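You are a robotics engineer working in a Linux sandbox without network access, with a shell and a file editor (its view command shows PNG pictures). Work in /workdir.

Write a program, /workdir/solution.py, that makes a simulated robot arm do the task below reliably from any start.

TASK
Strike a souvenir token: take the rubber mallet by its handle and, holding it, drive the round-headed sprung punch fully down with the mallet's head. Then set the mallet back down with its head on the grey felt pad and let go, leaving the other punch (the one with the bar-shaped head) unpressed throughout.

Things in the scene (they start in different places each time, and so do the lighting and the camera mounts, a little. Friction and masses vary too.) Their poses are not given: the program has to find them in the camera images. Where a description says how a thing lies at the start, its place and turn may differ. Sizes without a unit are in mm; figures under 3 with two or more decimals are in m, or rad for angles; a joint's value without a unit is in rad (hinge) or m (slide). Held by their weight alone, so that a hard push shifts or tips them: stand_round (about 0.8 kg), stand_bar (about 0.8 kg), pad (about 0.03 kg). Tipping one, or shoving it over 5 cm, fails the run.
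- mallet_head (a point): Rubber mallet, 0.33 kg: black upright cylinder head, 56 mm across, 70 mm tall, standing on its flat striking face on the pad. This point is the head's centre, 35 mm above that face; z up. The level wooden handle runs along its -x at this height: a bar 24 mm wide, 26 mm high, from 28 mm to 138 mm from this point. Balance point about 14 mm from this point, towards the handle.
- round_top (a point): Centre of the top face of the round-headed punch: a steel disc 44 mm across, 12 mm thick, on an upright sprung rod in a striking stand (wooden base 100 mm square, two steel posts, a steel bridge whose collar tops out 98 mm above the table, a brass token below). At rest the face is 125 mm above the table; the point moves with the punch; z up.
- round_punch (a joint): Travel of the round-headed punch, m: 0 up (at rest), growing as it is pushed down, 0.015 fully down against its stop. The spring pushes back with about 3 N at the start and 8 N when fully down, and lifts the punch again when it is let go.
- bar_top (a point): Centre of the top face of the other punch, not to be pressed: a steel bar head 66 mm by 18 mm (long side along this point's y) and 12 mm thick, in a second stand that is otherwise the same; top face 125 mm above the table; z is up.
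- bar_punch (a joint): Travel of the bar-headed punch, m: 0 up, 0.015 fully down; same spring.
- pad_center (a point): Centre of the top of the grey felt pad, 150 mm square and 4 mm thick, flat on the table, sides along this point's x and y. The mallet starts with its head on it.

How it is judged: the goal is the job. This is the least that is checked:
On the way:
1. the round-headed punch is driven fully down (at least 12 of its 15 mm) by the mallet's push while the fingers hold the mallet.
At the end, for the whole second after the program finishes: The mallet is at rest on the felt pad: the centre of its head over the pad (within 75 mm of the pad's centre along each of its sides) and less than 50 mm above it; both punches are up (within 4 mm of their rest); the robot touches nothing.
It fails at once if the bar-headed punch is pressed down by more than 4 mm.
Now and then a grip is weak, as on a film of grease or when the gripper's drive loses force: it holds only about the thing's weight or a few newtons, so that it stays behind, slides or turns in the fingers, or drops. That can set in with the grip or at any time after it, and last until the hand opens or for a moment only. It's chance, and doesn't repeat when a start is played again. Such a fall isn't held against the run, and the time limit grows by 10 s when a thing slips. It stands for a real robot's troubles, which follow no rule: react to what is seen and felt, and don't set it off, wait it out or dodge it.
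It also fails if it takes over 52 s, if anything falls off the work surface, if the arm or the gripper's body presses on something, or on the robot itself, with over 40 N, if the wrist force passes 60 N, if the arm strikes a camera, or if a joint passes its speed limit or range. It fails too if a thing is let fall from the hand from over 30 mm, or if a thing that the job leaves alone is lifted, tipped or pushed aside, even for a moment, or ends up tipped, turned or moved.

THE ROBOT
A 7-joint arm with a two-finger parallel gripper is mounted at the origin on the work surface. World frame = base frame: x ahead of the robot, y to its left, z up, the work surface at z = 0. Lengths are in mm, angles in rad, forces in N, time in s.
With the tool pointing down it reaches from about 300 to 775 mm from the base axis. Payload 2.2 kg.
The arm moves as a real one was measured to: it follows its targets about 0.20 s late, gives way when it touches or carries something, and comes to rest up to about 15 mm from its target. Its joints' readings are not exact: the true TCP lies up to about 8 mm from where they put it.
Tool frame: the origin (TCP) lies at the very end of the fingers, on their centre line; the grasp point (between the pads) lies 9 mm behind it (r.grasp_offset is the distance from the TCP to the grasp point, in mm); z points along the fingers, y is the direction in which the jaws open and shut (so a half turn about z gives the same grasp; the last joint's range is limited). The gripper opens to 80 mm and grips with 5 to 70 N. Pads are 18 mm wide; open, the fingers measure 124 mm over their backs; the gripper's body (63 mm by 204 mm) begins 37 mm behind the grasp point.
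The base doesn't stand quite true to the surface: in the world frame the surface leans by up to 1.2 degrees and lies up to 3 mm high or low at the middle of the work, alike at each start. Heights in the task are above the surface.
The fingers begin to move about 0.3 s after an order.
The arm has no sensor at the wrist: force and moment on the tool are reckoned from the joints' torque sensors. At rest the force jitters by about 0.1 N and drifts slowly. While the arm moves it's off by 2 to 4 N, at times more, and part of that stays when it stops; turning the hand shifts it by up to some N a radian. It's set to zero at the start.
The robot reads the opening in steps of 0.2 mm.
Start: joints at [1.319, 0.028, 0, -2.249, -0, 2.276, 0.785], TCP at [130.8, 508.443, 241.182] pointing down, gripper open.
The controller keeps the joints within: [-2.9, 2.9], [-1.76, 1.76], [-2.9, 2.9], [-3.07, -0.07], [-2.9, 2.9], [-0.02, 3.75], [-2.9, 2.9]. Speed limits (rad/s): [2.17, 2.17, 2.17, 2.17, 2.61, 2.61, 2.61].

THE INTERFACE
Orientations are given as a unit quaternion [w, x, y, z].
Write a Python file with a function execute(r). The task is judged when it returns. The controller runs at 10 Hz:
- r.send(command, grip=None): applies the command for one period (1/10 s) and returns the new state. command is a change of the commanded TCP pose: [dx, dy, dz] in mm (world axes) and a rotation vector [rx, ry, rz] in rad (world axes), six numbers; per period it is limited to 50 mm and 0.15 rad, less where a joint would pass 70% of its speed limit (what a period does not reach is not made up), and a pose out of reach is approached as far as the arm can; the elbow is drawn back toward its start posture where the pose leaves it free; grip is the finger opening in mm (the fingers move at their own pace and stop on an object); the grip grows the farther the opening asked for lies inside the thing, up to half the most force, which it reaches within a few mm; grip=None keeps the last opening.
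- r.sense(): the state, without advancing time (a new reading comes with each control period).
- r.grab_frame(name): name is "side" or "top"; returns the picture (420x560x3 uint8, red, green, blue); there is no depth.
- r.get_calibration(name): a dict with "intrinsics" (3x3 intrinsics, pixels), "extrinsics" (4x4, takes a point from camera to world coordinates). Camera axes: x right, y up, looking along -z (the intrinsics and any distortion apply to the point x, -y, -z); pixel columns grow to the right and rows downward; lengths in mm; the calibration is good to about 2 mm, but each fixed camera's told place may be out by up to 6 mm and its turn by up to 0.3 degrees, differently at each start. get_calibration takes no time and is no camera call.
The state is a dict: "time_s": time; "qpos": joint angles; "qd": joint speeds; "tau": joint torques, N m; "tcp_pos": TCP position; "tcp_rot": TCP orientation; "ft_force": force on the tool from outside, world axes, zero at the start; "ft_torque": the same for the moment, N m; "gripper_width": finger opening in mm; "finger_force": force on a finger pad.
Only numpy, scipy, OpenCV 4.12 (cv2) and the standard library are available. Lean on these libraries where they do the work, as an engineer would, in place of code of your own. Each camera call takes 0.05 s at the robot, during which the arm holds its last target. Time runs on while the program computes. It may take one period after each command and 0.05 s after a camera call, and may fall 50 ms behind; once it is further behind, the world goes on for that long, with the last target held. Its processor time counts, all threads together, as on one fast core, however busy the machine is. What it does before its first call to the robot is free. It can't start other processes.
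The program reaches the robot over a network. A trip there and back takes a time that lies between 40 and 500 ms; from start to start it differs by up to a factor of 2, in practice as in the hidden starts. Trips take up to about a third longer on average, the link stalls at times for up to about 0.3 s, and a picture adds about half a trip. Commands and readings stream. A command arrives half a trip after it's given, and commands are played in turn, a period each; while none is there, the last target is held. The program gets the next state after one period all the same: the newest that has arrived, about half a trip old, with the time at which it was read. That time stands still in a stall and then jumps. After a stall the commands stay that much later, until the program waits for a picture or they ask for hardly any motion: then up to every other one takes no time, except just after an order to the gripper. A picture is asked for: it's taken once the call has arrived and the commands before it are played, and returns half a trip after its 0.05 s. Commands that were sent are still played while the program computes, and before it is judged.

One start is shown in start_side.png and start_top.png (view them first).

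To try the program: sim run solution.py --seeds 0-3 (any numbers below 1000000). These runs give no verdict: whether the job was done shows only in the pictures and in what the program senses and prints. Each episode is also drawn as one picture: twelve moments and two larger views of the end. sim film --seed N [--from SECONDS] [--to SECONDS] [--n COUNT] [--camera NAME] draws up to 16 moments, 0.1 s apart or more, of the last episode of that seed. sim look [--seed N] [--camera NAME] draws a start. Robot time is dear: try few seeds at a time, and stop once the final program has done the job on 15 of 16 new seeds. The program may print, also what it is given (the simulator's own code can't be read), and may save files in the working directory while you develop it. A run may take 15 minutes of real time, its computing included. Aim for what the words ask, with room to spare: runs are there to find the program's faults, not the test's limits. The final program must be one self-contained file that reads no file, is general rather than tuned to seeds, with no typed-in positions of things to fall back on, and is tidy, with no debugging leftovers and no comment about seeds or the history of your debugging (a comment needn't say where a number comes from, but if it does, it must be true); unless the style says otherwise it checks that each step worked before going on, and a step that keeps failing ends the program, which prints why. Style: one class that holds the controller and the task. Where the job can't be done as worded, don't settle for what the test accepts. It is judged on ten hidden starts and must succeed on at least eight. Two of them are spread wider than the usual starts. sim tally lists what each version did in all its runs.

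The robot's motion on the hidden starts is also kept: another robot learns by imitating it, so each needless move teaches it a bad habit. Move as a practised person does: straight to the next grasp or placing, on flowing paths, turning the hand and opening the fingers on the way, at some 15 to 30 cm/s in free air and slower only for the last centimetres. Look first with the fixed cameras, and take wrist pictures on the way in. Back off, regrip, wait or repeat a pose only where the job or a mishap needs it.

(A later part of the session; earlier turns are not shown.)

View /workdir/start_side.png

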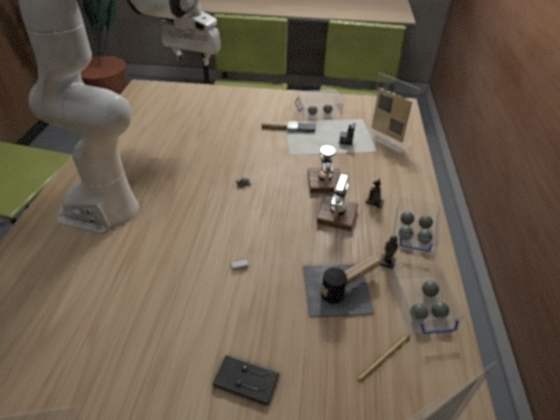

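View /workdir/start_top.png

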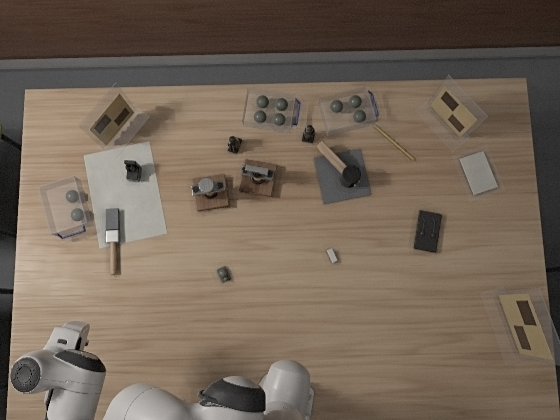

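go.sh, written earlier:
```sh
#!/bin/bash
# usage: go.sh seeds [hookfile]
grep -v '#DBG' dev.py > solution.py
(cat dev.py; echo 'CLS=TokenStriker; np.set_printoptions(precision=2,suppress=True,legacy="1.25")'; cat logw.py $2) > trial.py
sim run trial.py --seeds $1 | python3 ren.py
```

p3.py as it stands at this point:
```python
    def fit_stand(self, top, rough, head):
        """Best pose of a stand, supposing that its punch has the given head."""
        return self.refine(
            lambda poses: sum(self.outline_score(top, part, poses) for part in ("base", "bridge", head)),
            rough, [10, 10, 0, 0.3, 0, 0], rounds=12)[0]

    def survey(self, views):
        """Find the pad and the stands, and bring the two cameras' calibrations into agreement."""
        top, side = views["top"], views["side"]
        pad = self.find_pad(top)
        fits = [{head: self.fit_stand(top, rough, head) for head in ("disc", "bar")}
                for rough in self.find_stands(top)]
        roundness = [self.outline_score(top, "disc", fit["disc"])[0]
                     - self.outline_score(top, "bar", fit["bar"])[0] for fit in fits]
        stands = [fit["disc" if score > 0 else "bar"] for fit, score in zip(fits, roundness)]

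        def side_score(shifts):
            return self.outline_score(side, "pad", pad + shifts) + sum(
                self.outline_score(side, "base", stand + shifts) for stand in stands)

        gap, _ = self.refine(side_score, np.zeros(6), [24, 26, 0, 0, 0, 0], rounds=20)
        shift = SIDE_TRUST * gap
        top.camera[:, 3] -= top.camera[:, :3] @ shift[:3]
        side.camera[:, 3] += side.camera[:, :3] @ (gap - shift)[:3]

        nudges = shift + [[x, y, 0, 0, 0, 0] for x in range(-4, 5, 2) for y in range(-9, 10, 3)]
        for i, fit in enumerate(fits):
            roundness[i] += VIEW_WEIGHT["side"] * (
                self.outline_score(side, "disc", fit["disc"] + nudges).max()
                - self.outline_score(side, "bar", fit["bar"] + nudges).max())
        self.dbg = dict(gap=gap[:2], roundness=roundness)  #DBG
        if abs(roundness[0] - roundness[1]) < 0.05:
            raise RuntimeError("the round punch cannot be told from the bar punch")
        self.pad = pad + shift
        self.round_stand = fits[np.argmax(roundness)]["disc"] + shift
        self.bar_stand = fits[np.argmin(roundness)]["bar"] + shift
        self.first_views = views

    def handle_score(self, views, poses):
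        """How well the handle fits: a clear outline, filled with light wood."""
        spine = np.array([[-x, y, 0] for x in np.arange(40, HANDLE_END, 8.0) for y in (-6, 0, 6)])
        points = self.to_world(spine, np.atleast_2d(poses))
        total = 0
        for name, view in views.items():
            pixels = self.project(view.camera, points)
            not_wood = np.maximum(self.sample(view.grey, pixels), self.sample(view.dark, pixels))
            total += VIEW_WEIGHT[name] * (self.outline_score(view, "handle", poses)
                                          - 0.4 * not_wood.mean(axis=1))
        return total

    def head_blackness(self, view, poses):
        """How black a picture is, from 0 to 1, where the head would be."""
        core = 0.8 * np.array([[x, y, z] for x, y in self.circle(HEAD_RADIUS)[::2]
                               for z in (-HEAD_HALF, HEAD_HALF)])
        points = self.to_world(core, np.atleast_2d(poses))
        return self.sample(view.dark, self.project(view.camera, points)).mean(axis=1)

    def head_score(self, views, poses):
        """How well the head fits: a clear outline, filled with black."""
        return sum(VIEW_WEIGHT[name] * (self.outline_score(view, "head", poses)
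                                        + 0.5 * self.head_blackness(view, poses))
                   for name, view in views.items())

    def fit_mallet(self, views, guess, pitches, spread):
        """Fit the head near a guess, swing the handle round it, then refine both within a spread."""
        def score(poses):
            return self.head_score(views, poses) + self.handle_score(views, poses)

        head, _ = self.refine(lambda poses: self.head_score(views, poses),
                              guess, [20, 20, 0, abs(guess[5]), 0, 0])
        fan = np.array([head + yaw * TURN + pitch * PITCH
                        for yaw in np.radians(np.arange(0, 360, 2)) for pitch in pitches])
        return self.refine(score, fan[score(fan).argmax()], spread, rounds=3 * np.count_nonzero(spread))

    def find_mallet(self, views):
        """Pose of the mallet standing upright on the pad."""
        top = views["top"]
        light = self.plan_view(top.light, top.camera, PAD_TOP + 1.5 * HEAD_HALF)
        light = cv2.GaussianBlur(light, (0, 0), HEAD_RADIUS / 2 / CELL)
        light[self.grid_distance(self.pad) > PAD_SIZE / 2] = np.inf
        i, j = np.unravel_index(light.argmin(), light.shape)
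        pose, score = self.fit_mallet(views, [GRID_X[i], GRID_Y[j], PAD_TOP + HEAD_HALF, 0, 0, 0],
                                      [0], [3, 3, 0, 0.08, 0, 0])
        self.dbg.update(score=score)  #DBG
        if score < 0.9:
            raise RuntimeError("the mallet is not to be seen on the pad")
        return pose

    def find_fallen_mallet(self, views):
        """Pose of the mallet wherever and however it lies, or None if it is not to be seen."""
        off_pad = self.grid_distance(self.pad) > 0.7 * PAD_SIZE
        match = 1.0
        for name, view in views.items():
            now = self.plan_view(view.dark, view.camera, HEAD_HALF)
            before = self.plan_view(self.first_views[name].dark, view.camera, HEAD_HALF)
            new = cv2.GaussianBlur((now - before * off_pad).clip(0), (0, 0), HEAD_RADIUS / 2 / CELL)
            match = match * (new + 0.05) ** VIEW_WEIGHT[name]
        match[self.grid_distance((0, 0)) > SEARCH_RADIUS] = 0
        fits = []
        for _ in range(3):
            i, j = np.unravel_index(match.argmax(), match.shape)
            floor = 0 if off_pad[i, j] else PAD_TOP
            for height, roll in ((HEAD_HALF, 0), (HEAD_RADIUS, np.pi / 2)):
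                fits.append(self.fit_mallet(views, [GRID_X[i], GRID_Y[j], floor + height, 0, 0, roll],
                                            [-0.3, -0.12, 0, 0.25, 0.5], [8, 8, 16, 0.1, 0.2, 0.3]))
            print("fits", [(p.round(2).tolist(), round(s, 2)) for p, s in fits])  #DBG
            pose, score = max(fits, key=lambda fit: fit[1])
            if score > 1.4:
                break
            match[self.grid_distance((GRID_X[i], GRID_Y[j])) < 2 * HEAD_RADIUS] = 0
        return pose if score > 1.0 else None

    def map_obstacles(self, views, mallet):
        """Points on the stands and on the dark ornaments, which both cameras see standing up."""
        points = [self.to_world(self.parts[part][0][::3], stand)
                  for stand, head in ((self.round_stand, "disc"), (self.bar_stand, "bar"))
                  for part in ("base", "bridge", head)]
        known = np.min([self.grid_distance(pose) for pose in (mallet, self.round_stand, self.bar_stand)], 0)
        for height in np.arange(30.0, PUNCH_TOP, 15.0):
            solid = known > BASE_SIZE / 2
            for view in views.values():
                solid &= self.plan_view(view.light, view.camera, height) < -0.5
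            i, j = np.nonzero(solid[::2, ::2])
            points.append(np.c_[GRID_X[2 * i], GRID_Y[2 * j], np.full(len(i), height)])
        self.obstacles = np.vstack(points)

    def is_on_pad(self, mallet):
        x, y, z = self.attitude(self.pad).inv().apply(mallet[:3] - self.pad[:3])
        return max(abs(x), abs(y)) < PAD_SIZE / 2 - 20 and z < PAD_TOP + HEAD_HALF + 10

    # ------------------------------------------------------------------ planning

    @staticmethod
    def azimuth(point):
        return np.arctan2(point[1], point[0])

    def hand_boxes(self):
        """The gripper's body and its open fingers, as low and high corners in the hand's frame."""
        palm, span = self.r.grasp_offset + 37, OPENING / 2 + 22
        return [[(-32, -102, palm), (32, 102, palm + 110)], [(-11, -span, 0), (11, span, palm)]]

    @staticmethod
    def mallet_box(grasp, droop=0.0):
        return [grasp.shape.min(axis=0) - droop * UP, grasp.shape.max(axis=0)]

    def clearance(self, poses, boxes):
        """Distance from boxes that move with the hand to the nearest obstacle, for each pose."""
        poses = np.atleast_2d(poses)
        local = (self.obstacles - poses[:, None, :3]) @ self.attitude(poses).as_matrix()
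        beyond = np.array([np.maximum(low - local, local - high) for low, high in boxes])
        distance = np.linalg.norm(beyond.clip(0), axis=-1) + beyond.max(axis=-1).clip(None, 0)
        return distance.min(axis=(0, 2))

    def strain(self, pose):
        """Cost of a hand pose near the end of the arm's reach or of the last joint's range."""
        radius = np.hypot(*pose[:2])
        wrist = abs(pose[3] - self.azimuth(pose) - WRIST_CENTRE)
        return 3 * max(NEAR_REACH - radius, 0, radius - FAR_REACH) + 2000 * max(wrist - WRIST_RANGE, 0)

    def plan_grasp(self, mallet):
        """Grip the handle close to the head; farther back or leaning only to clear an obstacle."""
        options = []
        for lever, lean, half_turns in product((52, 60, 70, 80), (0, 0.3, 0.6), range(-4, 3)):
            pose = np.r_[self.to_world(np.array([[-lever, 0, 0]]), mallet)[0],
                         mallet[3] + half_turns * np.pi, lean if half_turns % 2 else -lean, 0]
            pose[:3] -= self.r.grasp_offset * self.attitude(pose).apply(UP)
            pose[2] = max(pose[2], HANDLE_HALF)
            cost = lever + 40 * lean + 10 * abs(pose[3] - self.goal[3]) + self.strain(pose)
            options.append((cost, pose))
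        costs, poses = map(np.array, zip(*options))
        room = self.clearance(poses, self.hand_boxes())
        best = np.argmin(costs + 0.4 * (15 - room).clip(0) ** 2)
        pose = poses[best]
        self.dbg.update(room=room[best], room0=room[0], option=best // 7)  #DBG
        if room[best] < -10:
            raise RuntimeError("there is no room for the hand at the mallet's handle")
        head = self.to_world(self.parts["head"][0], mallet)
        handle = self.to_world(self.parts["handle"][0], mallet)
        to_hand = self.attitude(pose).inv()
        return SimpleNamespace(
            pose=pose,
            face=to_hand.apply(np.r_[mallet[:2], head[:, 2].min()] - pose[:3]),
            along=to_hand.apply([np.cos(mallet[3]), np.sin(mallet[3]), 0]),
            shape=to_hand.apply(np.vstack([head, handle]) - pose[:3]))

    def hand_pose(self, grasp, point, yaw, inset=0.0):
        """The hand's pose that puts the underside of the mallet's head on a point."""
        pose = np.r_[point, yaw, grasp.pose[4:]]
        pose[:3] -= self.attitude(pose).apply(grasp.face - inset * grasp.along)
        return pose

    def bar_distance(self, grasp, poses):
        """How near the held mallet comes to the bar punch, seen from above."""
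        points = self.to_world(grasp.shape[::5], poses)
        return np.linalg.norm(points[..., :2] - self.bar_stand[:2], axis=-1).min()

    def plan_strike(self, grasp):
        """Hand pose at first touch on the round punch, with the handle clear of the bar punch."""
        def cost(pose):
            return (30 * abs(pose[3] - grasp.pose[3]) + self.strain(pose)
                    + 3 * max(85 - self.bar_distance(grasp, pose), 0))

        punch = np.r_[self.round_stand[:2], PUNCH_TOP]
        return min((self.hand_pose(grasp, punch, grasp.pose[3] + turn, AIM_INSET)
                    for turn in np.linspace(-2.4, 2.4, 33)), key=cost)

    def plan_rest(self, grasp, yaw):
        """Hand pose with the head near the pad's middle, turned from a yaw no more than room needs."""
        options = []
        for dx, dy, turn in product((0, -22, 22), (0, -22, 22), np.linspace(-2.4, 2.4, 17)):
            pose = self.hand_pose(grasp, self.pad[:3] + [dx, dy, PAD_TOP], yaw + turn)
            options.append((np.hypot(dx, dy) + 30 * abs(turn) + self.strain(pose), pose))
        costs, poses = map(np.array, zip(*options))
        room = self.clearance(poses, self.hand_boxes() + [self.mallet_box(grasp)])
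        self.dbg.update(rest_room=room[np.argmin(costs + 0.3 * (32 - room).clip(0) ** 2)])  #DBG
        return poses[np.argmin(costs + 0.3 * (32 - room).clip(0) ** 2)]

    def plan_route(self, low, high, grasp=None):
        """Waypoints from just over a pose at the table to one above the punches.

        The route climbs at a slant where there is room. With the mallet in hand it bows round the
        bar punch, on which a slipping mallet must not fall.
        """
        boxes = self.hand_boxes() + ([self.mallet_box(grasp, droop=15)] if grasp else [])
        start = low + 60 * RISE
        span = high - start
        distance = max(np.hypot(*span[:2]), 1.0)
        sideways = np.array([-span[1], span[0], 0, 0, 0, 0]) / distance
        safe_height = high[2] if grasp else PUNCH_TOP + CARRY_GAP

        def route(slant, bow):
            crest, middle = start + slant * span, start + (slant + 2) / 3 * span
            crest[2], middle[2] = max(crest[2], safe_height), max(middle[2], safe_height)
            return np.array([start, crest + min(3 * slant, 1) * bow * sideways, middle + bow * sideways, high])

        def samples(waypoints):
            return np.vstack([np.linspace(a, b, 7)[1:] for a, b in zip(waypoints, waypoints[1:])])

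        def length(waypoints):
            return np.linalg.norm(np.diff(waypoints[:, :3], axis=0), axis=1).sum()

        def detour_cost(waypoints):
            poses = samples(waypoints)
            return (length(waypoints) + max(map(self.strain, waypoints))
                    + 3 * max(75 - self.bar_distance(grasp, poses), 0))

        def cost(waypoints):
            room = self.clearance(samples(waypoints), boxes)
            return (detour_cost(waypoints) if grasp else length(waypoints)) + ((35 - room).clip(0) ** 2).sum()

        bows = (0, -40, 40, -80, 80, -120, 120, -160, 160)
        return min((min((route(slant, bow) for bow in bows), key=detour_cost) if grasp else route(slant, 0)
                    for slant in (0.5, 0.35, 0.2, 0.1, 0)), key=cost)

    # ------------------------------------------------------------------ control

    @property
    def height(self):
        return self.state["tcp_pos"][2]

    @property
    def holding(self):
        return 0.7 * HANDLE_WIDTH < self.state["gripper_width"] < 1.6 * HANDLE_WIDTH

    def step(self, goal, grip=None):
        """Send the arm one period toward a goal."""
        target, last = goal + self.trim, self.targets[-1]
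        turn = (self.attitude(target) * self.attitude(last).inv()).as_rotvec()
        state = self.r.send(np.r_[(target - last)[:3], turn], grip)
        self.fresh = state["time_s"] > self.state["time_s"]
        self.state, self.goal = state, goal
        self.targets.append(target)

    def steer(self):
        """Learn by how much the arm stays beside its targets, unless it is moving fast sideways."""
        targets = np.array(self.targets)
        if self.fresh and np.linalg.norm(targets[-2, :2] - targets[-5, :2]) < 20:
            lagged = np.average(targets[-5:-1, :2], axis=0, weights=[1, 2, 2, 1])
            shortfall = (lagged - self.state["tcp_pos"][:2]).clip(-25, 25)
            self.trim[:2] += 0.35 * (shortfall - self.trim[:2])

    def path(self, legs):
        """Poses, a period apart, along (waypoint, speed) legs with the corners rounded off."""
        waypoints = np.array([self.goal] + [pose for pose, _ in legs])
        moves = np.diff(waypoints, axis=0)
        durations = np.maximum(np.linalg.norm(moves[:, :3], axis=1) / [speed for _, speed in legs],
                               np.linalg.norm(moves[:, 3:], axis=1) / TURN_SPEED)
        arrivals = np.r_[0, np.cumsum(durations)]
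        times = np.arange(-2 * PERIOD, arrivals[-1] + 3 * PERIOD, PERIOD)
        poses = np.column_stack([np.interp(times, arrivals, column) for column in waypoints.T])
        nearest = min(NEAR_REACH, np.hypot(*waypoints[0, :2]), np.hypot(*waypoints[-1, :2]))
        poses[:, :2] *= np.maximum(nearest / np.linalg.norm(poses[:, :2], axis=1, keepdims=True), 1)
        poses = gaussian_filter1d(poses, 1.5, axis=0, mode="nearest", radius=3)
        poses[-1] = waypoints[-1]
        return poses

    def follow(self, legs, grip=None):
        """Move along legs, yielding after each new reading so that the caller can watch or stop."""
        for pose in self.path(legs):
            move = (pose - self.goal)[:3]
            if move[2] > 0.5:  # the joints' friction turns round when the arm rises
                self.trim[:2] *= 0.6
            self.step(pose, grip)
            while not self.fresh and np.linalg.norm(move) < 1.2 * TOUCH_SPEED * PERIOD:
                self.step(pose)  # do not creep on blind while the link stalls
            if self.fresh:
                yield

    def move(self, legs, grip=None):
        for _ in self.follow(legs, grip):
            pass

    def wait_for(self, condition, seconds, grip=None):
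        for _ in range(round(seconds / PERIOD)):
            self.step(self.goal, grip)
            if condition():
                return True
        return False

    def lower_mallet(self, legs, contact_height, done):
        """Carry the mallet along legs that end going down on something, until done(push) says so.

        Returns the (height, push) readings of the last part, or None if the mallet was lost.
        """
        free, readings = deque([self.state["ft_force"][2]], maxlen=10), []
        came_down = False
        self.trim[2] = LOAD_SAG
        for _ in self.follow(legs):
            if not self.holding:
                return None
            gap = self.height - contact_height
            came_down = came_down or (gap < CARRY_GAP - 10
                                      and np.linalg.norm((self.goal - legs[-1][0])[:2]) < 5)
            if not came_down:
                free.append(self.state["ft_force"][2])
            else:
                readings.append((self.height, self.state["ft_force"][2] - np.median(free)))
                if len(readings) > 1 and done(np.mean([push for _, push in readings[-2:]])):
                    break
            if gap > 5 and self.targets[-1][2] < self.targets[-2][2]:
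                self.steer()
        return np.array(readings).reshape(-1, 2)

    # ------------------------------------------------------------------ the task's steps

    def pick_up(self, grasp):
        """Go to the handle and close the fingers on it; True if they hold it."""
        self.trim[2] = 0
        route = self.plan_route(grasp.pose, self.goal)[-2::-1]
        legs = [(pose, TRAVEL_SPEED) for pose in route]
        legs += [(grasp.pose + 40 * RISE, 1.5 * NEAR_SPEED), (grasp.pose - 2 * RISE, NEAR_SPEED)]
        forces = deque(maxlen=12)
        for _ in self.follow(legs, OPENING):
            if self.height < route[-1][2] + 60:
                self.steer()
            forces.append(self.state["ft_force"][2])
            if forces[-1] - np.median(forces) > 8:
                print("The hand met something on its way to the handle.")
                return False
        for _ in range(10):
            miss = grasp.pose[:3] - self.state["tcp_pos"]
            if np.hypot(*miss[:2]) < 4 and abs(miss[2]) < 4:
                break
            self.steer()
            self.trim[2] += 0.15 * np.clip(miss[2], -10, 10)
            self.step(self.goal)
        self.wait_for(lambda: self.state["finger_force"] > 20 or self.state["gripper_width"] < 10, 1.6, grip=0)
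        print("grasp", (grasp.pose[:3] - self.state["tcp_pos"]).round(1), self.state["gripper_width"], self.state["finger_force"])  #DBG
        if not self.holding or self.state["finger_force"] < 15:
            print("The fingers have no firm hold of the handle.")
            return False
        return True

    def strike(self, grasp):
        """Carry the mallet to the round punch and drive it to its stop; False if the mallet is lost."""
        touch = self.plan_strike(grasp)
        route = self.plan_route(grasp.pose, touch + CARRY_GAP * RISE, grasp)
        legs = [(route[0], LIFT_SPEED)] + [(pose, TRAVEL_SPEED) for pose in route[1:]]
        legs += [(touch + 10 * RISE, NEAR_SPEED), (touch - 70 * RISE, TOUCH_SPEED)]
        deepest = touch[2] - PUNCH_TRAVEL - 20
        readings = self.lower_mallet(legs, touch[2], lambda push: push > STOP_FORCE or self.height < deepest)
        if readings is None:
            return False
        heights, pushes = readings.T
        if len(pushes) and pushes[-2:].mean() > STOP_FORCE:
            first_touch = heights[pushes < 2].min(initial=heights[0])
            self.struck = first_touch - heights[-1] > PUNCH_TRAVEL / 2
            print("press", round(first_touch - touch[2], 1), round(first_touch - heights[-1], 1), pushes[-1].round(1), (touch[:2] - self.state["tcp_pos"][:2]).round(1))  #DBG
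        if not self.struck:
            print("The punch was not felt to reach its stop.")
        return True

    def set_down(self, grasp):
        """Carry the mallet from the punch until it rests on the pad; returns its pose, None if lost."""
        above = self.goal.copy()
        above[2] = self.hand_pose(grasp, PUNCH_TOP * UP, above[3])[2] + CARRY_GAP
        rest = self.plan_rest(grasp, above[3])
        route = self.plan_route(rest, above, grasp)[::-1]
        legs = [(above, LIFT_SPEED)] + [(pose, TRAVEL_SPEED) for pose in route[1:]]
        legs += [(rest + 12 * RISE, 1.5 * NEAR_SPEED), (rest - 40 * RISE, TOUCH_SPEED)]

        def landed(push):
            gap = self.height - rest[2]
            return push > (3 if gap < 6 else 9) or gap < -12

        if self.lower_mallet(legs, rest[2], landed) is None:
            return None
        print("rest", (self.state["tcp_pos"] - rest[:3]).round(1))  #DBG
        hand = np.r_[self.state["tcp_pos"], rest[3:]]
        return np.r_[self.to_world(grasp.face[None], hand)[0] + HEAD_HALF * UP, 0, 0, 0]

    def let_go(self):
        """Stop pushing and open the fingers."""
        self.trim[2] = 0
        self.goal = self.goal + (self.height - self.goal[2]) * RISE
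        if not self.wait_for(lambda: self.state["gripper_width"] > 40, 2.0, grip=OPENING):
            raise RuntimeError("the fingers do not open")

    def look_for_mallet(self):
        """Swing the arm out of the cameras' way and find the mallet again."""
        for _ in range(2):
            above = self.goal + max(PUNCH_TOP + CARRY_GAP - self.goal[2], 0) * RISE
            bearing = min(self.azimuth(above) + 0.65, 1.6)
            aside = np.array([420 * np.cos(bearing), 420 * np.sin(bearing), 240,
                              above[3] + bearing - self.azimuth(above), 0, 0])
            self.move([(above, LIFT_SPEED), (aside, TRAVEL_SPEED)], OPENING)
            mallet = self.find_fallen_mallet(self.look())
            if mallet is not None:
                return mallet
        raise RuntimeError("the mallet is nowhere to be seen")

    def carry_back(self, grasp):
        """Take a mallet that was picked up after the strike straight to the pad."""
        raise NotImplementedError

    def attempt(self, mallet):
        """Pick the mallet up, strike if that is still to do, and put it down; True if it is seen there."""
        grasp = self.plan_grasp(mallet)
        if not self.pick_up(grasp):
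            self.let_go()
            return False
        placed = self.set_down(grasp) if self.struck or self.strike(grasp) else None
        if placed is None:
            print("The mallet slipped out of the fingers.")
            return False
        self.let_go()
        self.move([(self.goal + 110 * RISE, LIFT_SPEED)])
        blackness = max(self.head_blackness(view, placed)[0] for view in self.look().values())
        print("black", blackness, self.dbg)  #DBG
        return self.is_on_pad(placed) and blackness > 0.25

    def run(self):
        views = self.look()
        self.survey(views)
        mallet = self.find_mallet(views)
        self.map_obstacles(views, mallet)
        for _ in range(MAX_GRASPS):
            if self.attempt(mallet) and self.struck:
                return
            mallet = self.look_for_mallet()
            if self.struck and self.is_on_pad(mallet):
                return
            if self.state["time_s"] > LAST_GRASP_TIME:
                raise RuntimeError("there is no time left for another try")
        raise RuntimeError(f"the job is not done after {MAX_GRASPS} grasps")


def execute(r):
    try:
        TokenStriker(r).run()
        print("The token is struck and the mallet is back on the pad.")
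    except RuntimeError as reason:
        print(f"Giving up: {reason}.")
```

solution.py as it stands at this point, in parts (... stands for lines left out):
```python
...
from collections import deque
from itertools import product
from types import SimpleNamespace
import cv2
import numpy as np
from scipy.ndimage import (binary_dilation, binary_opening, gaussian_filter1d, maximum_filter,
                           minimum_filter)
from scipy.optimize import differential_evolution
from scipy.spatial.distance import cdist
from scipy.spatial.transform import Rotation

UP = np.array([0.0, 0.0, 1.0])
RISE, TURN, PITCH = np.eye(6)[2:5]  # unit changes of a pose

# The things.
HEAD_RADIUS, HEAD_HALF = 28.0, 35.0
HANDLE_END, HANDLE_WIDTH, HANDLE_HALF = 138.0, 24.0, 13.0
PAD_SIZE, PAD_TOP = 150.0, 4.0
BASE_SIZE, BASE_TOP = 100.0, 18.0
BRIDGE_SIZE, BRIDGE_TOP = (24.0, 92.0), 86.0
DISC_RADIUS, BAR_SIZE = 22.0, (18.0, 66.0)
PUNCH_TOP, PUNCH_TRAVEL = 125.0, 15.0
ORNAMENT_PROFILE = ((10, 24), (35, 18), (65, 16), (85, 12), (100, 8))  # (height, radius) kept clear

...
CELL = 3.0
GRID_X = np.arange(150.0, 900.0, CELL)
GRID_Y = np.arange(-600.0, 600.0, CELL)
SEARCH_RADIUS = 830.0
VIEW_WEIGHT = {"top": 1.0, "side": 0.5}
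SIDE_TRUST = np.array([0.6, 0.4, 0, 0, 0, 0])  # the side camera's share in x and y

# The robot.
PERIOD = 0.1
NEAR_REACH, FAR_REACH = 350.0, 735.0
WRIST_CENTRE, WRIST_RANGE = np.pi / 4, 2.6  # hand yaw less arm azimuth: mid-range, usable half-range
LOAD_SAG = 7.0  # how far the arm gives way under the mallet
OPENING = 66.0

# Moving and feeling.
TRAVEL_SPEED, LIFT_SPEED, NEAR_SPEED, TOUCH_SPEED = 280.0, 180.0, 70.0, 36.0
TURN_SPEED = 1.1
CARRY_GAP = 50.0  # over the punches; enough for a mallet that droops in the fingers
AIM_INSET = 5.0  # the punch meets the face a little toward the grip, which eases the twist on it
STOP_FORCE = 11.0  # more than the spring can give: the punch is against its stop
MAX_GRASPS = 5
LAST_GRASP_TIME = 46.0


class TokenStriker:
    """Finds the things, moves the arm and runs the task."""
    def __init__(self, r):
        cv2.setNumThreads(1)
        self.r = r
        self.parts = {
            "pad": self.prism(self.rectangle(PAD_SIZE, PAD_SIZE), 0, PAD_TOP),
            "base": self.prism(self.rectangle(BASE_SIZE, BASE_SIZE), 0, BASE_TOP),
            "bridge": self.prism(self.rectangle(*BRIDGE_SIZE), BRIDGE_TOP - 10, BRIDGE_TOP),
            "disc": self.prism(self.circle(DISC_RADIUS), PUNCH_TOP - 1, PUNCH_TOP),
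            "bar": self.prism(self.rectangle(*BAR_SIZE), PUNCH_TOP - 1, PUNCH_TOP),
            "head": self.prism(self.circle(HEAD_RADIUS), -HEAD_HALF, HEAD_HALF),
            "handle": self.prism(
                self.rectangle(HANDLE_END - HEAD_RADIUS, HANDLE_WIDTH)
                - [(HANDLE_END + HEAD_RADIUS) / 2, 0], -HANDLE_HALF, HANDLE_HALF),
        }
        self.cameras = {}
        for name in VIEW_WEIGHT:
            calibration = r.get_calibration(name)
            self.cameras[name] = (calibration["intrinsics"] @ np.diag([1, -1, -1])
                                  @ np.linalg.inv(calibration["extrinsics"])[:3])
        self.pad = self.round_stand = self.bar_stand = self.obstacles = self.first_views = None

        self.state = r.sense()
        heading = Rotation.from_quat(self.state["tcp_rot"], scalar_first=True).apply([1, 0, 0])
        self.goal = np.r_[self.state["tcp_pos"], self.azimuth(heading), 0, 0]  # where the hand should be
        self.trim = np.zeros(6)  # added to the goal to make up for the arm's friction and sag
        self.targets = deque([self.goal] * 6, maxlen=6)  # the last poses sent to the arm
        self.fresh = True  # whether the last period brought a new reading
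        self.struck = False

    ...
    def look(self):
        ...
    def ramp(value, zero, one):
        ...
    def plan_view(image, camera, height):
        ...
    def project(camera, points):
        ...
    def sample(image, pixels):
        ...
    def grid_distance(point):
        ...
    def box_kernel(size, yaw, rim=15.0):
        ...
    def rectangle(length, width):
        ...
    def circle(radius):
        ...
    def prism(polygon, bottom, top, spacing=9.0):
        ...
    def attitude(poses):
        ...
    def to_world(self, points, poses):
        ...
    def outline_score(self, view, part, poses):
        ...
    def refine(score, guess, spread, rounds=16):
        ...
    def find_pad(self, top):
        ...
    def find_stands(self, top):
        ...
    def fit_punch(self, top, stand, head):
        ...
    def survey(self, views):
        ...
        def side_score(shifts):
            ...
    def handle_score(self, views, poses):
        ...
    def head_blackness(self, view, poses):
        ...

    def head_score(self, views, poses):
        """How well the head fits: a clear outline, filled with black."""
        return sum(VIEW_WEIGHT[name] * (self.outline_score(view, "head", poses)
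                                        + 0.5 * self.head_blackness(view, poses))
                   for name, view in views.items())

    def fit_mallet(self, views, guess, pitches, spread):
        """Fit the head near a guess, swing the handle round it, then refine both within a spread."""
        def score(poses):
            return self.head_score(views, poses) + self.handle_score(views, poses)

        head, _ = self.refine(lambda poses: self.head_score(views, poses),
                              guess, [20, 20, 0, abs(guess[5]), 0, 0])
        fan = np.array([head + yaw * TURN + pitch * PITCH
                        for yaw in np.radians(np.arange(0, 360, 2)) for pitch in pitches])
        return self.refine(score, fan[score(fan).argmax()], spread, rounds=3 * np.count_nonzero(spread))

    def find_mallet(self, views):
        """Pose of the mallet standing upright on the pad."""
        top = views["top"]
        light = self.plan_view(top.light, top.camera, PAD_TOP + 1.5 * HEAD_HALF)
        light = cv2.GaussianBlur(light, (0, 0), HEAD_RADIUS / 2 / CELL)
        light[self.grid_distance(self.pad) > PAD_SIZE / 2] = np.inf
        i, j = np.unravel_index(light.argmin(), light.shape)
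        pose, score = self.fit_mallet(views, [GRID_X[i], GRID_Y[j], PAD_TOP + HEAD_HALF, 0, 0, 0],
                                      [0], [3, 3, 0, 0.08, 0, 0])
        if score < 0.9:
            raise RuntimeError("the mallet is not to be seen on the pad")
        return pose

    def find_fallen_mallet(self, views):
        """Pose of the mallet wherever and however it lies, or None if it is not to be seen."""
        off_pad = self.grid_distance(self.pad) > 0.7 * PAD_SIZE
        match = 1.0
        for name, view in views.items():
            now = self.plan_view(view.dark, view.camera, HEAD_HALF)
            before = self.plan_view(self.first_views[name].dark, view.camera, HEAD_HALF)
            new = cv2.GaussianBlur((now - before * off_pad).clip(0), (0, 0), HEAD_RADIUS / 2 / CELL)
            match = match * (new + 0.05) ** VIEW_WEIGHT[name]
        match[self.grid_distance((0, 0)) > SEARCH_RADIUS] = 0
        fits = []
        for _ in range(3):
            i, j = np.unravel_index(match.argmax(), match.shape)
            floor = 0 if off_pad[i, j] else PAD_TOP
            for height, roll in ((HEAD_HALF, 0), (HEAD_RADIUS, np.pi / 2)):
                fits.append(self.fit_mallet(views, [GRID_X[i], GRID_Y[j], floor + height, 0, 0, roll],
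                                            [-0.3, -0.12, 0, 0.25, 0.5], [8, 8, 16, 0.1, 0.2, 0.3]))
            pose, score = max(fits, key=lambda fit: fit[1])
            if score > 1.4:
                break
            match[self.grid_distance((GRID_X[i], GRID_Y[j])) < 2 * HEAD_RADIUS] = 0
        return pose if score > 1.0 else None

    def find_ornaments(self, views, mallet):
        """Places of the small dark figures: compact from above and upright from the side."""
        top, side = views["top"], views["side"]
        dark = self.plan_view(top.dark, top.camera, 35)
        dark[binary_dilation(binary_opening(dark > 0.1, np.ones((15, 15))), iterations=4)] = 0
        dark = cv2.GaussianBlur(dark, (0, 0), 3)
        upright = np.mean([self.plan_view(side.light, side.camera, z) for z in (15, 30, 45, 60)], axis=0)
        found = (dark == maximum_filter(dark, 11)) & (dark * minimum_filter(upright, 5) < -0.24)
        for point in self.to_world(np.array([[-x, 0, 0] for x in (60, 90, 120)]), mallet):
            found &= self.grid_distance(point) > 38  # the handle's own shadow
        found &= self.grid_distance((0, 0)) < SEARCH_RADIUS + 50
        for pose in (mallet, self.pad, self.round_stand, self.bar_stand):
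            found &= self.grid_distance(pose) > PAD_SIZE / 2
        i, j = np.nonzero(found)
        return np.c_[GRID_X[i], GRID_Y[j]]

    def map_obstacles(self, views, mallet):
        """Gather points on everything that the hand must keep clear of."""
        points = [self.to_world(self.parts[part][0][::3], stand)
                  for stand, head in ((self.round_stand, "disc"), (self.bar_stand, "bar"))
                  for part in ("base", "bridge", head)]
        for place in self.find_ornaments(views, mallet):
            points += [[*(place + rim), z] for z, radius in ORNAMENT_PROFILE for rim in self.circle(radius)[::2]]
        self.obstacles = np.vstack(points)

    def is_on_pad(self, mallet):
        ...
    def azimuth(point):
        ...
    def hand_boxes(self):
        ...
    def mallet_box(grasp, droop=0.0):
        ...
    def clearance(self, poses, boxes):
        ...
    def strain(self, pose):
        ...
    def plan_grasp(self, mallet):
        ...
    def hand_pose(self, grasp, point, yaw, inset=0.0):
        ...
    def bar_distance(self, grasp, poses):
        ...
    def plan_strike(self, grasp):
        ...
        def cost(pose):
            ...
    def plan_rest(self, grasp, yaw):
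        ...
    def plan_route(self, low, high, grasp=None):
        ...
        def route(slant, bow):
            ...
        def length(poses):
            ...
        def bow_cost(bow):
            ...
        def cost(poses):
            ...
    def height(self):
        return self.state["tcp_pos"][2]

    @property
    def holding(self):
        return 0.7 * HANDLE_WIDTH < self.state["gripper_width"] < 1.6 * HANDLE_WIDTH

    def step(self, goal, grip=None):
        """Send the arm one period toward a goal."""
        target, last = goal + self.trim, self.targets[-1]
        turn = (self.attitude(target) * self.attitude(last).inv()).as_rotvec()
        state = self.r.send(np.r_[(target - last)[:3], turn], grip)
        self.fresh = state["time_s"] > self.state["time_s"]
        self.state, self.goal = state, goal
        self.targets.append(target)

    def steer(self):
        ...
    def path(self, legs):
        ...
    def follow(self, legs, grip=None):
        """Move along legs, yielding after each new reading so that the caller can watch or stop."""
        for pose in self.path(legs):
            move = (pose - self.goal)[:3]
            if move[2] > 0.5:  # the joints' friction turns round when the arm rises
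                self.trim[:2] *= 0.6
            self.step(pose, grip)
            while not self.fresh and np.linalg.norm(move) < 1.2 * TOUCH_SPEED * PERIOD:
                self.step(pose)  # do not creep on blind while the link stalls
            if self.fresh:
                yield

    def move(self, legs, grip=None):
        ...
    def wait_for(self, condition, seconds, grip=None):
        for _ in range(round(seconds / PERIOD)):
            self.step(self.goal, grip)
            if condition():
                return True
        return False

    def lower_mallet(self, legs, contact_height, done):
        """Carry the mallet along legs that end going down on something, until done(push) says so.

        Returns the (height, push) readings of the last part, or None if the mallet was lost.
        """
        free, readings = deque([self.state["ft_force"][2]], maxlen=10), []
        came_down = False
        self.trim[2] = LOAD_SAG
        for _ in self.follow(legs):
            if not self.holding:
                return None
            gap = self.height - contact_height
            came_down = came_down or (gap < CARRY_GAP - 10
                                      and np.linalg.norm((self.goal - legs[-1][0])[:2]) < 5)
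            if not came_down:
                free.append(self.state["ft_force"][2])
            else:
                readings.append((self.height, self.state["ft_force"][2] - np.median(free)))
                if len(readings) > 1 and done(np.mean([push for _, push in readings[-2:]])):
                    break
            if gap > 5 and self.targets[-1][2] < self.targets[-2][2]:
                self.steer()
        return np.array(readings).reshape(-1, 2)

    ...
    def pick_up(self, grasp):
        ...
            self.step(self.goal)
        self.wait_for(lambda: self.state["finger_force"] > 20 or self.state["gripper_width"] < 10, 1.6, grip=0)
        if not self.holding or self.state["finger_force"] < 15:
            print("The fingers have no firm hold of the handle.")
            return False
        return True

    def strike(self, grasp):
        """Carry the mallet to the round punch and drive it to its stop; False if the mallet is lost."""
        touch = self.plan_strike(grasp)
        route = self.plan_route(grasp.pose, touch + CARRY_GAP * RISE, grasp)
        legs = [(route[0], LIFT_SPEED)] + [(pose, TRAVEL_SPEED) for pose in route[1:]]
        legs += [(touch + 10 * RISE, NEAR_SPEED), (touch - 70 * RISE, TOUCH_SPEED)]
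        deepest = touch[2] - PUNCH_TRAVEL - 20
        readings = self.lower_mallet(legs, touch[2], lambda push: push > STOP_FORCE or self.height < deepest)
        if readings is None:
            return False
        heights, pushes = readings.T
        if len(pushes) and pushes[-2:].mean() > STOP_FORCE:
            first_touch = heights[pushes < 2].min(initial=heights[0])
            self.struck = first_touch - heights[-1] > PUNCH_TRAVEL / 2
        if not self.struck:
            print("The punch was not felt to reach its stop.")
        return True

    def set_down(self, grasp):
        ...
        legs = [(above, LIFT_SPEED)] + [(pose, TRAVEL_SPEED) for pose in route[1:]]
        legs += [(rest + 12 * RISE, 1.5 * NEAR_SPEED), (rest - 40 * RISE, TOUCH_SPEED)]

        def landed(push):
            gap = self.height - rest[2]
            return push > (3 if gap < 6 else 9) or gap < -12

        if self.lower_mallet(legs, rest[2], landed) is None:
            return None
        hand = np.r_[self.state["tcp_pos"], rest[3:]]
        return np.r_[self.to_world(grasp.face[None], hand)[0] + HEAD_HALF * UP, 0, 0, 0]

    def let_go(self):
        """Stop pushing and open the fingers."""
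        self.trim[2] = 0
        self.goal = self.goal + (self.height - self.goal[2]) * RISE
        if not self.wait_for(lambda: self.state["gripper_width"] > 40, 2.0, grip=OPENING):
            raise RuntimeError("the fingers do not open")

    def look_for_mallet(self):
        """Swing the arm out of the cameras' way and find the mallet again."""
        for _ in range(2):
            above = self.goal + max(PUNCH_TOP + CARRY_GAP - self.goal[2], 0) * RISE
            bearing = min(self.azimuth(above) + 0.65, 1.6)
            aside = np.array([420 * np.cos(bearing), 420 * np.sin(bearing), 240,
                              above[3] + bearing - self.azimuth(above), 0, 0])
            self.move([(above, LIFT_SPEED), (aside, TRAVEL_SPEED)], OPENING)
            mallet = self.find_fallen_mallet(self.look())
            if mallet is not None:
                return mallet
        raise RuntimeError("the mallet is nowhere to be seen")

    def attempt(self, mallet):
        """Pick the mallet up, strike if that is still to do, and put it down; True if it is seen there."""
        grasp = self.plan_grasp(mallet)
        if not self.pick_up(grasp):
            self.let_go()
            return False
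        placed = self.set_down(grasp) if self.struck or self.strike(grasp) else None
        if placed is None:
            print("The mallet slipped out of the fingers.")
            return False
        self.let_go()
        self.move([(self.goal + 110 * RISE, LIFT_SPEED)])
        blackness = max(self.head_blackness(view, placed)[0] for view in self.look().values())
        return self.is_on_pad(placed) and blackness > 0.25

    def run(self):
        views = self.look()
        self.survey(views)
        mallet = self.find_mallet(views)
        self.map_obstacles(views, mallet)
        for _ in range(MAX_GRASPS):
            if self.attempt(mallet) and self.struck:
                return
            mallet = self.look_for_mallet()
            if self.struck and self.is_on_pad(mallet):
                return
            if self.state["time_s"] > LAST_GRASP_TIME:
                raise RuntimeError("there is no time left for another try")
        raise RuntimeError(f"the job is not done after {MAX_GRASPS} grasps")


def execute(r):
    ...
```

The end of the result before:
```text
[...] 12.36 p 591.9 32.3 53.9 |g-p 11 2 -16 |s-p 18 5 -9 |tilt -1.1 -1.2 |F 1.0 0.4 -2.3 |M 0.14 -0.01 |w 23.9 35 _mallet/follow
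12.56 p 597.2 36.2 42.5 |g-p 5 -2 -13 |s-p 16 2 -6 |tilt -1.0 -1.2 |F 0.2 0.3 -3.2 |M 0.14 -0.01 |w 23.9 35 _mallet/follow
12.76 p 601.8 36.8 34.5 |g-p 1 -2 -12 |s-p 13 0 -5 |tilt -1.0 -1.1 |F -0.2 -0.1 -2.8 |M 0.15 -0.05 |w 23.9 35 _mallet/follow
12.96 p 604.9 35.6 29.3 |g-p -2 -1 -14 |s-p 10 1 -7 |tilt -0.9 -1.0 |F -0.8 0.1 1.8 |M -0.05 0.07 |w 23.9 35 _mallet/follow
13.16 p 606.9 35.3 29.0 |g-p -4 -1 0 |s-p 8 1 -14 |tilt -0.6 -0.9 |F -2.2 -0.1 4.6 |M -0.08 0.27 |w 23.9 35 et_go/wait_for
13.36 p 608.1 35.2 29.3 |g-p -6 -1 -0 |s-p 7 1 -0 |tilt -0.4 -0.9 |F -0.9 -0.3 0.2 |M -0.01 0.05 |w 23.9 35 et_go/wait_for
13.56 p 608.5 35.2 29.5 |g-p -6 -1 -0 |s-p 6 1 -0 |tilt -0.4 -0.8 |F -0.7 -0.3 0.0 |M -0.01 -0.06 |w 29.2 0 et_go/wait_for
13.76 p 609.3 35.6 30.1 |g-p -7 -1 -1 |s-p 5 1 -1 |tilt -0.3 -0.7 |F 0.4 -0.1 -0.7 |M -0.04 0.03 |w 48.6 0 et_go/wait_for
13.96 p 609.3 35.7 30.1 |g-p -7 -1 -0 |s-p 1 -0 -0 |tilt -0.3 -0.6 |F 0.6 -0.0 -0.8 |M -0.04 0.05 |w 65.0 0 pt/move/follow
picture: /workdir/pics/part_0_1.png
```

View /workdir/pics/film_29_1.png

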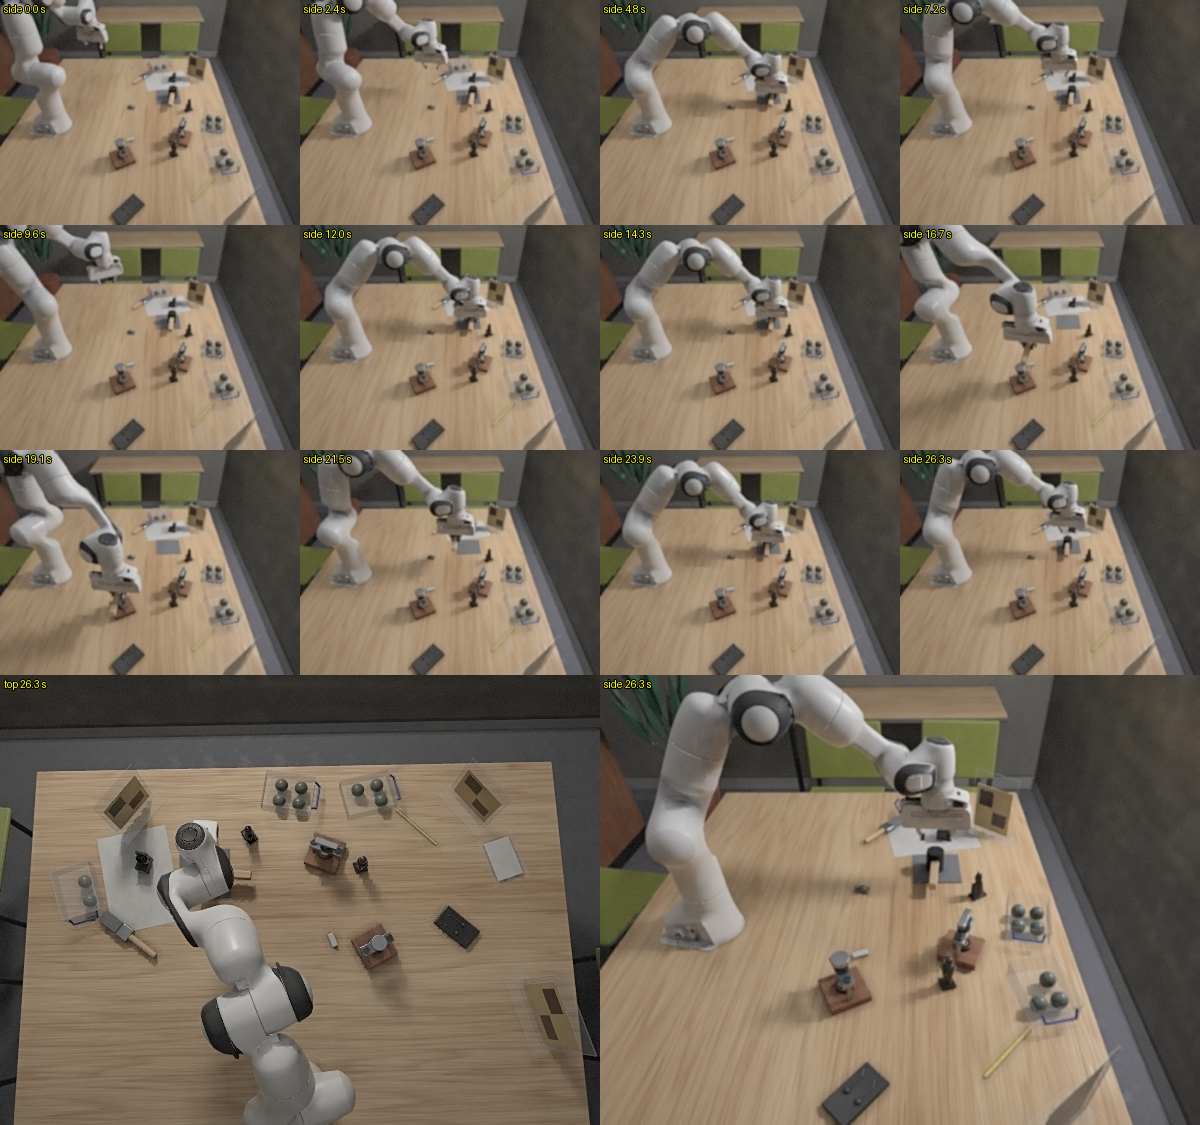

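```bash
cd /workdir; cat > rad.py <<'E'
import pickle,sys,numpy as np
for s in sys.argv[1:]:
    r=pickle.load(open(f'logs/s{s}.pkl','rb'))['rows']; S=np.array([x['sent'][:3] for x in r]);P=np.array([x['tcp_pos'] for x in r]);out=[];cur=[]
    for i in range(6,len(r)):
        v=S[i-1]-S[i-4]
        if np.hypot(*v[:2])<20 and abs(v[2])>8:
            e=np.average(S[i-4:i,:2],axis=0,weights=[1,2,2,1])-P[i,:2];u=P[i,:2]/np.hypot(*P[i,:2]);
            if cur and cur[-1][0]!=np.sign(v[2]): out.append(np.mean(cur,0));cur=[]
            cur.append([np.sign(v[2]),e@u,u[0]*e[1]-u[1]*e[0],np.hypot(*P[i,:2])])
        elif cur: out.append(np.mean(cur,0));cur=[]
    if cur: out.append(np.mean(cur,0))
    print(s,' | '.join('%s %.0f %.0f r%.0f'%('up' if o[0]>0 else 'dn',*o[1:]) for o in out))
E
python3 rad.py 1 2 3 4
python3 - <<'E'
s=open('dev.py').read()
def cut(a,b,new):
    global s
    i=s.index(a); j=s.index(b,i); s=s[:i]+new+s[j:]
cut('    def fit_mallet','    def find_mallet','''    def mallet_score(self, views, poses):
        return self.head_score(views, poses) + self.handle_score(views, poses)

    def fit_mallet(self, views, guess):
        """Fit a resting mallet: the head near a guess, then the handle swung round it, then both."""
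        on_side = guess[5] != 0
        head, _ = self.refine(lambda poses: self.head_score(views, poses),
                              guess, [20, 20, 0, np.pi / 2 * on_side, 0, 0])
        fan = head + np.outer(np.radians(np.arange(0, 360, 2)), TURN)
        return self.refine(lambda poses: self.mallet_score(views, poses),
                           fan[self.mallet_score(views, fan).argmax()], [4, 4, 0, 0.08, 0, 0], rounds=9)

    def fit_leaning_mallet(self, views, guess):
        """Fit a mallet that may be propped up on something, its head near a guess."""
        fan = np.array([np.r_[guess[:3], angles] for angles in product(
            np.radians(np.arange(0, 360, 4)), (-0.3, 0, 0.25, 0.5, 0.75), np.arange(4) * np.pi / 4)])
        return self.refine(lambda poses: self.mallet_score(views, poses),
                           fan[self.mallet_score(views, fan).argmax()] + 8 * RISE,
                           [10, 10, 18, 0.15, 0.2, 0.5], rounds=30)

''')
s=s.replace('''PAD_TOP + HEAD_HALF, 0, 0, 0],
                                      [0], [3, 3, 0, 0.08, 0, 0])''','PAD_TOP + HEAD_HALF, 0, 0, 0])')
cut('        fits = []\n        for _ in range(3):','    def find_ornaments','''        fits = [self.fit_mallet(views, [*self.round_stand[:2], PUNCH_TOP + HEAD_HALF, 0, 0, 0])]
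        for _ in range(3):
            i, j = np.unravel_index(match.argmax(), match.shape)
            floor = np.array([GRID_X[i], GRID_Y[j], 0 if off_pad[i, j] else PAD_TOP, 0, 0, 0])
            fits += [self.fit_mallet(views, floor + resting) for resting in RESTING_POSES]
            pose, score = max(fits, key=lambda fit: fit[1])
            if score > 1.5:
                break
            match[self.grid_distance(floor) < 2 * HEAD_RADIUS] = 0
        leaning, leaning_score = self.fit_leaning_mallet(views, pose)
        print("fits", [(p.round(2).tolist(), round(s, 2)) for p, s in fits + [(leaning, leaning_score)]])  #DBG
        if leaning_score > score + 0.25:
            pose, score = leaning, leaning_score
        return pose if score > 1.1 else None

    def track(self, views, pose, parts):
        """A thing's pose, corrected if a falling mallet has shifted it."""
        def score(poses):
            return np.mean([self.outline_score(views["top"], part, poses) for part in parts], axis=0)

        moved, moved_score = self.refine(score, pose, [35, 35, 0, 0.5, 0, 0], rounds=30)
        print("track", (moved - pose).round(2), moved_score, score(pose))  #DBG
        return moved if moved_score > score(pose)[0] + 0.08 else pose

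''')
s=s.replace('PAD_SIZE, PAD_TOP =','RESTING_POSES = ((0, 0, HEAD_HALF, 0, 0, 0),  # on a striking face\n                 (0, 0, HEAD_RADIUS, 0, -0.116, np.pi / 2))  # on its side, the handle\'s end down\nPAD_SIZE, PAD_TOP =')
s=s.replace('def map_obstacles(self, views, mallet)','def map_obstacles(self)').replace('for place in self.find_ornaments(views, mallet):','for place in self.ornaments:').replace('        self.map_obstacles(views, mallet)','        self.ornaments = self.find_ornaments(views, mallet)\n        self.map_obstacles()')
s=s.replace('self.pad = self.round_stand = self.bar_stand = self.obstacles = self.first_views = None','self.pad = self.round_stand = self.bar_stand = None\n        self.ornaments = self.obstacles = self.first_views = None')
s=s.replace('        self.struck = False\n','        self.support = None  # the hand\'s pose when the held mallet last rested on something\n        self.struck = False\n',1)
s=s.replace('''    def step(self''','''    @property
    def firm(self):
        return self.state["finger_force"] > FIRM_GRIP

    def step(self''').replace('OPENING = 66.0','FRICTION_LAG = 6.0  # how far joint friction leaves the hand inward going down, outward going up\nOPENING = 66.0\nFIRM_GRIP = 22.0').replace('CARRY_GAP = 50.0','CARRY_GAP = 45.0')
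cut('            if move[2] > 0.5:','            self.step(pose, grip)','''            if move[2] > 0.5 or np.hypot(*move[:2]) > 6:
                expected = -FRICTION_LAG * np.clip(move[2] / 2, -1, 1) * pose[:2] / np.hypot(*pose[:2])
                self.trim[:2] += 0.3 * (expected - self.trim[:2])
''')
cut('    def lower_mallet','    def strike','''    def close_fingers(self):
        """Grip; True if the fingers stop on something as wide as the handle."""
        self.wait_for(lambda: self.holding and self.firm or self.state["gripper_width"] < 10, 1.4, grip=0)
        return self.holding

    def open_fingers(self, opening):
        if not self.wait_for(lambda: self.state["gripper_width"] > 38, 2.0, grip=opening):
            raise RuntimeError("the fingers do not open")

    def regrip(self):
        """Rest the mallet where it was last supported and take a fresh hold of it."""
        print("The grip is weak: taking a fresh hold.")
        self.trim[2] = 0
        self.goal = self.support
        self.wait_for(lambda: False, 0.3)
        self.open_fingers(44)
        return self.close_fingers()

    def carry(self, legs, contact_height, done):
        """Carry the mallet along legs that end going down on something, until done(push) says so.

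        Returns the (height, push) readings of the way down, or None if the mallet was lost.
        """
        in_air, readings = deque([self.state["ft_force"][2]], maxlen=10), []
        for _ in range(MAX_GRASPS):
            self.trim[2] = LOAD_SAG
            for _ in self.follow(legs[-1:] if readings else legs):
                if not self.holding:
                    return None
                gap, force = self.height - contact_height, self.state["ft_force"][2]
                arrived = np.linalg.norm((self.goal - legs[-1][0])[:2]) < 5
                if arrived and gap > 5:
                    self.steer()
                if readings or arrived and gap < CARRY_GAP - 10 and self.goal[2] < self.height:
                    readings.append((self.height, force - np.median(in_air)))
                    push = sum(reading[1] for reading in readings[-2:]) / 2
                    if done(push):
                        return readings
                    if push > TOUCH_FORCE and gap < 6 and not self.is_supported():
                        self.support = self.goal + (self.height - self.goal[2]) * RISE
                else:
                    in_air.append(force)
                if not self.firm and self.is_supported():
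                    break
            else:
                return readings
            if not self.regrip():
                return None
        raise RuntimeError("the grip stays weak")

    def is_supported(self):
        return np.linalg.norm(self.state["tcp_pos"] - self.support[:3]) < 22

    # ------------------------------------------------------------------ the task's steps

    def pick_up(self, grasp):
        """Go to the handle and close the fingers on it; True if they hold it."""
        self.trim[2] = 0
        route = self.plan_route(grasp.pose, self.goal)[-2::-1]
        legs = [(pose, TRAVEL_SPEED) for pose in route]
        legs += [(grasp.pose + 35 * RISE, 1.5 * NEAR_SPEED), (grasp.pose, NEAR_SPEED)]
        forces = deque(maxlen=12)
        for _ in self.follow(legs, OPENING):
            if self.height < route[-1][2] + 60:
                self.steer()
            forces.append(self.state["ft_force"][2])
            if forces[-1] - np.median(forces) > 6 and self.height < PUNCH_TOP:
                if self.height > grasp.pose[2] + 15:
                    print("The hand met something on its way to the handle.")
                    return False
                self.stop_pushing()
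                break
        for _ in range(8):
            if np.linalg.norm(grasp.pose[:2] - self.state["tcp_pos"][:2]) < 4:
                break
            self.step(self.goal)
            self.steer()
        if not self.close_fingers():
            print("The fingers missed the handle.")
            return False
        print("grasp", (grasp.pose[:3] - self.state["tcp_pos"]).round(1), self.state["gripper_width"], round(self.state["finger_force"]), round(self.state["ft_force"][2] - np.median(forces), 1))  #DBG
        self.support = self.goal
        return True

''')
cut('        readings = self.lower_mallet','        if not self.struck:','''        readings = self.carry(legs, touch[2], lambda push: push > STOP_FORCE or self.height < deepest)
        if readings is None:
            return False
        heights, pushes = np.reshape(readings, (-1, 2)).T
        if pushes[-2:].sum() / 2 > STOP_FORCE:
            first_touch = heights[pushes < 2].min(initial=heights[0])
            self.struck = first_touch - heights[-1] > PUNCH_TRAVEL / 2
            print("press", round(heights[-1] + 15 - touch[2], 1), round(first_touch - heights[-1], 1), pushes[-1].round(1), (touch[:2] - self.state["tcp_pos"][:2]).round(1))  #DBG
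''')
s=s.replace('self.lower_mallet(','self.carry(').replace('push > (3 if gap < 6 else 9) or gap < -12','push > (TOUCH_FORCE if gap < 6 else 9) or gap < -12').replace('STOP_FORCE = 11.0','TOUCH_FORCE = 3.0\nSTOP_FORCE = 11.0')
s=s.replace('''            gap = self.height - rest[2]
''','''            gap = self.height - rest[2]  # a drooping mallet touches early, and is pushed level
''')
cut('    def let_go','    def attempt','''    def stop_pushing(self):
        self.trim[2] = 0
        self.goal = self.goal + (self.height - self.goal[2]) * RISE

    def look_for_mallet(self):
        """Swing the arm out of the cameras' way, then find the mallet and what it has shifted."""
        for _ in range(2):
            above = self.goal + max(PUNCH_TOP + 2 * HEAD_HALF + 15 - self.goal[2], 0) * RISE
            bearing = min(self.azimuth(above) + 0.55, 1.6)
            aside = np.array([440 * np.cos(bearing), 440 * np.sin(bearing), 230,
                              above[3] + bearing - self.azimuth(above), 0, 0])
            self.move([(above, LIFT_SPEED), (aside, TRAVEL_SPEED)], OPENING)
            views = self.look()
            mallet = self.find_fallen_mallet(views)
            if mallet is not None:
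                self.pad = self.track(views, self.pad, ["pad"])
                self.round_stand = self.track(views, self.round_stand, ["base", "bridge", "disc"])
                self.bar_stand = self.track(views, self.bar_stand, ["base", "bridge", "bar"])
                self.map_obstacles()
                return mallet
        raise RuntimeError("the mallet is nowhere to be seen")

''')
s=s.replace('''            self.let_go()
''','''            self.let_go()
''').replace('''    def look_for_mallet''','''    def let_go(self):
        self.stop_pushing()
        self.open_fingers(OPENING)

    def look_for_mallet''')
s=s.replace('print("black", blackness, self.dbg)','print("black", round(blackness, 2), *[np.round(v, 2) for v in self.dbg.values()])')
open('dev.py','w').write(s)
l=open('logw.py').read()
l=l.replace("    finally:\n","""    finally:
        w=[(round(x['time_s'],1),round(x['finger_force'])) for x in L.rows if 'carry' in x['phase'] and 'follow' in x['phase'] and x['finger_force']<28]
        if w: print('WEAK',w[:12])
""")
open('logw.py','w').write(l)
E
./go.sh 5-10 | grep -v drawn
```

```text
1 dn 8 2 r663 | up -2 0 r674 | up -9 0 r648 | dn -2 6 r423 | dn 7 3 r667 | up -5 1 r677 | dn 3 -1 r462 | up -4 -2 r466 | dn 10 -0 r643 | up 7 3 r653 | up -9 2 r658
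2 dn 8 0 r625 | up -2 -2 r637 | dn 8 -1 r627 | up -3 1 r633 | dn 10 2 r601 | up 6 1 r609 | up -9 -0 r614
3 dn 7 1 r506 | up -1 1 r516 | dn 9 1 r560 | up -5 -1 r567 | dn 10 -0 r482 | up 7 1 r491 | up -9 3 r496
4 dn 10 1 r642 | up -1 -0 r654 | dn 4 -4 r634 | up -0 -2 r637 | dn 12 1 r650 | up 8 1 r660 | up -8 -1 r663
seed 5: ran (16.07 s, 0.47 s of it while the program computed)
  peaks: {'wrist_N': 12.29, 'joint_speed': 0.6}
  printed:
    grasp [-2.4  0.9 -0.2] 23.881 35 2.8
    press 0.7 17.2 14.0 [-3.9  0.4]
    rest [0.6 0.5 0.3]
    black 0.76 [0.5  8.45] [-0.17  0.21] 2.17 150.0 150.0 0 150.0
    DONE
seed 6: ran (18.18 s, 0.45 s of it while the program computed)
  peaks: {'wrist_N': 16.45, 'joint_speed': 0.49}
  printed:
    grasp [-2.7  3.5  2.6] 24.048 34 0.4
    press -1.2 16.2 13.1 [-5.3  1.3]
    rest [ 4.5 -1.  -3.2]
    black 0.9 [4.05 9.75] [-0.2   0.33] 1.79 150.0 150.0 0 118.71
    DONE
seed 7: ran (14.68 s, 0.47 s of it while the program computed)
  peaks: {'wrist_N': 10.98, 'joint_speed': 0.58}
  printed:
    grasp [-1.3 -1.9 -2.7] 23.881 35 -0.6
    press -0.6 17.5 11.2 [-5.5 -1.4]
    rest [ 1.3 -0.9  3.4]
    black 0.95 [-2.64  3.52] [-0.28  0.25] 2.06 150.0 150.0 0 141.8
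    DONE
seed 8: ran (19.4 s, 0.46 s of it while the program computed)
  peaks: {'wrist_N': 15.28, 'joint_speed': 0.54}
  printed:
    grasp [-4.9  2.1  6.1] 23.714 35 -0.5
    press -2.7 19.4 12.1 [2.2 1.1]
    rest [-5.4  1.2 -6.2]
    black 0.89 [-1.47 -1.97] [-0.27  0.25] 2.16 81.29 81.29 0 41.93
    DONE
seed 9: ran (15.19 s, 0.47 s of it while the program computed)
  peaks: {'wrist_N': 14.62, 'joint_speed': 0.45}
  printed:
    grasp [-1.4 -2.2 -2.5] 23.881 35 -0.2
    press 0.3 20.4 13.1 [-4.8 -0.4]
    rest [3.9 1.  2.6]
    black 0.9 [-14.07   4.24] [ 0.22 -0.31] 2.25 79.12 79.12 0 48.53
    DONE
seed 10: ran (15.67 s, 0.47 s of it while the program computed)
  peaks: {'wrist_N': 13.37, 'joint_speed': 0.38}
  printed:
    grasp [-2.2 -4.1 -2.3] 23.881 34 -0.7
    press -1.2 18.7 14.0 [-2.  -0.3]
    rest [5.7 1.7 2.5]
    black 0.81 [-5.08 10.45] [-0.25  0.31] 1.81 30.6 30.6 0 29.11
    DONE
6 run
```

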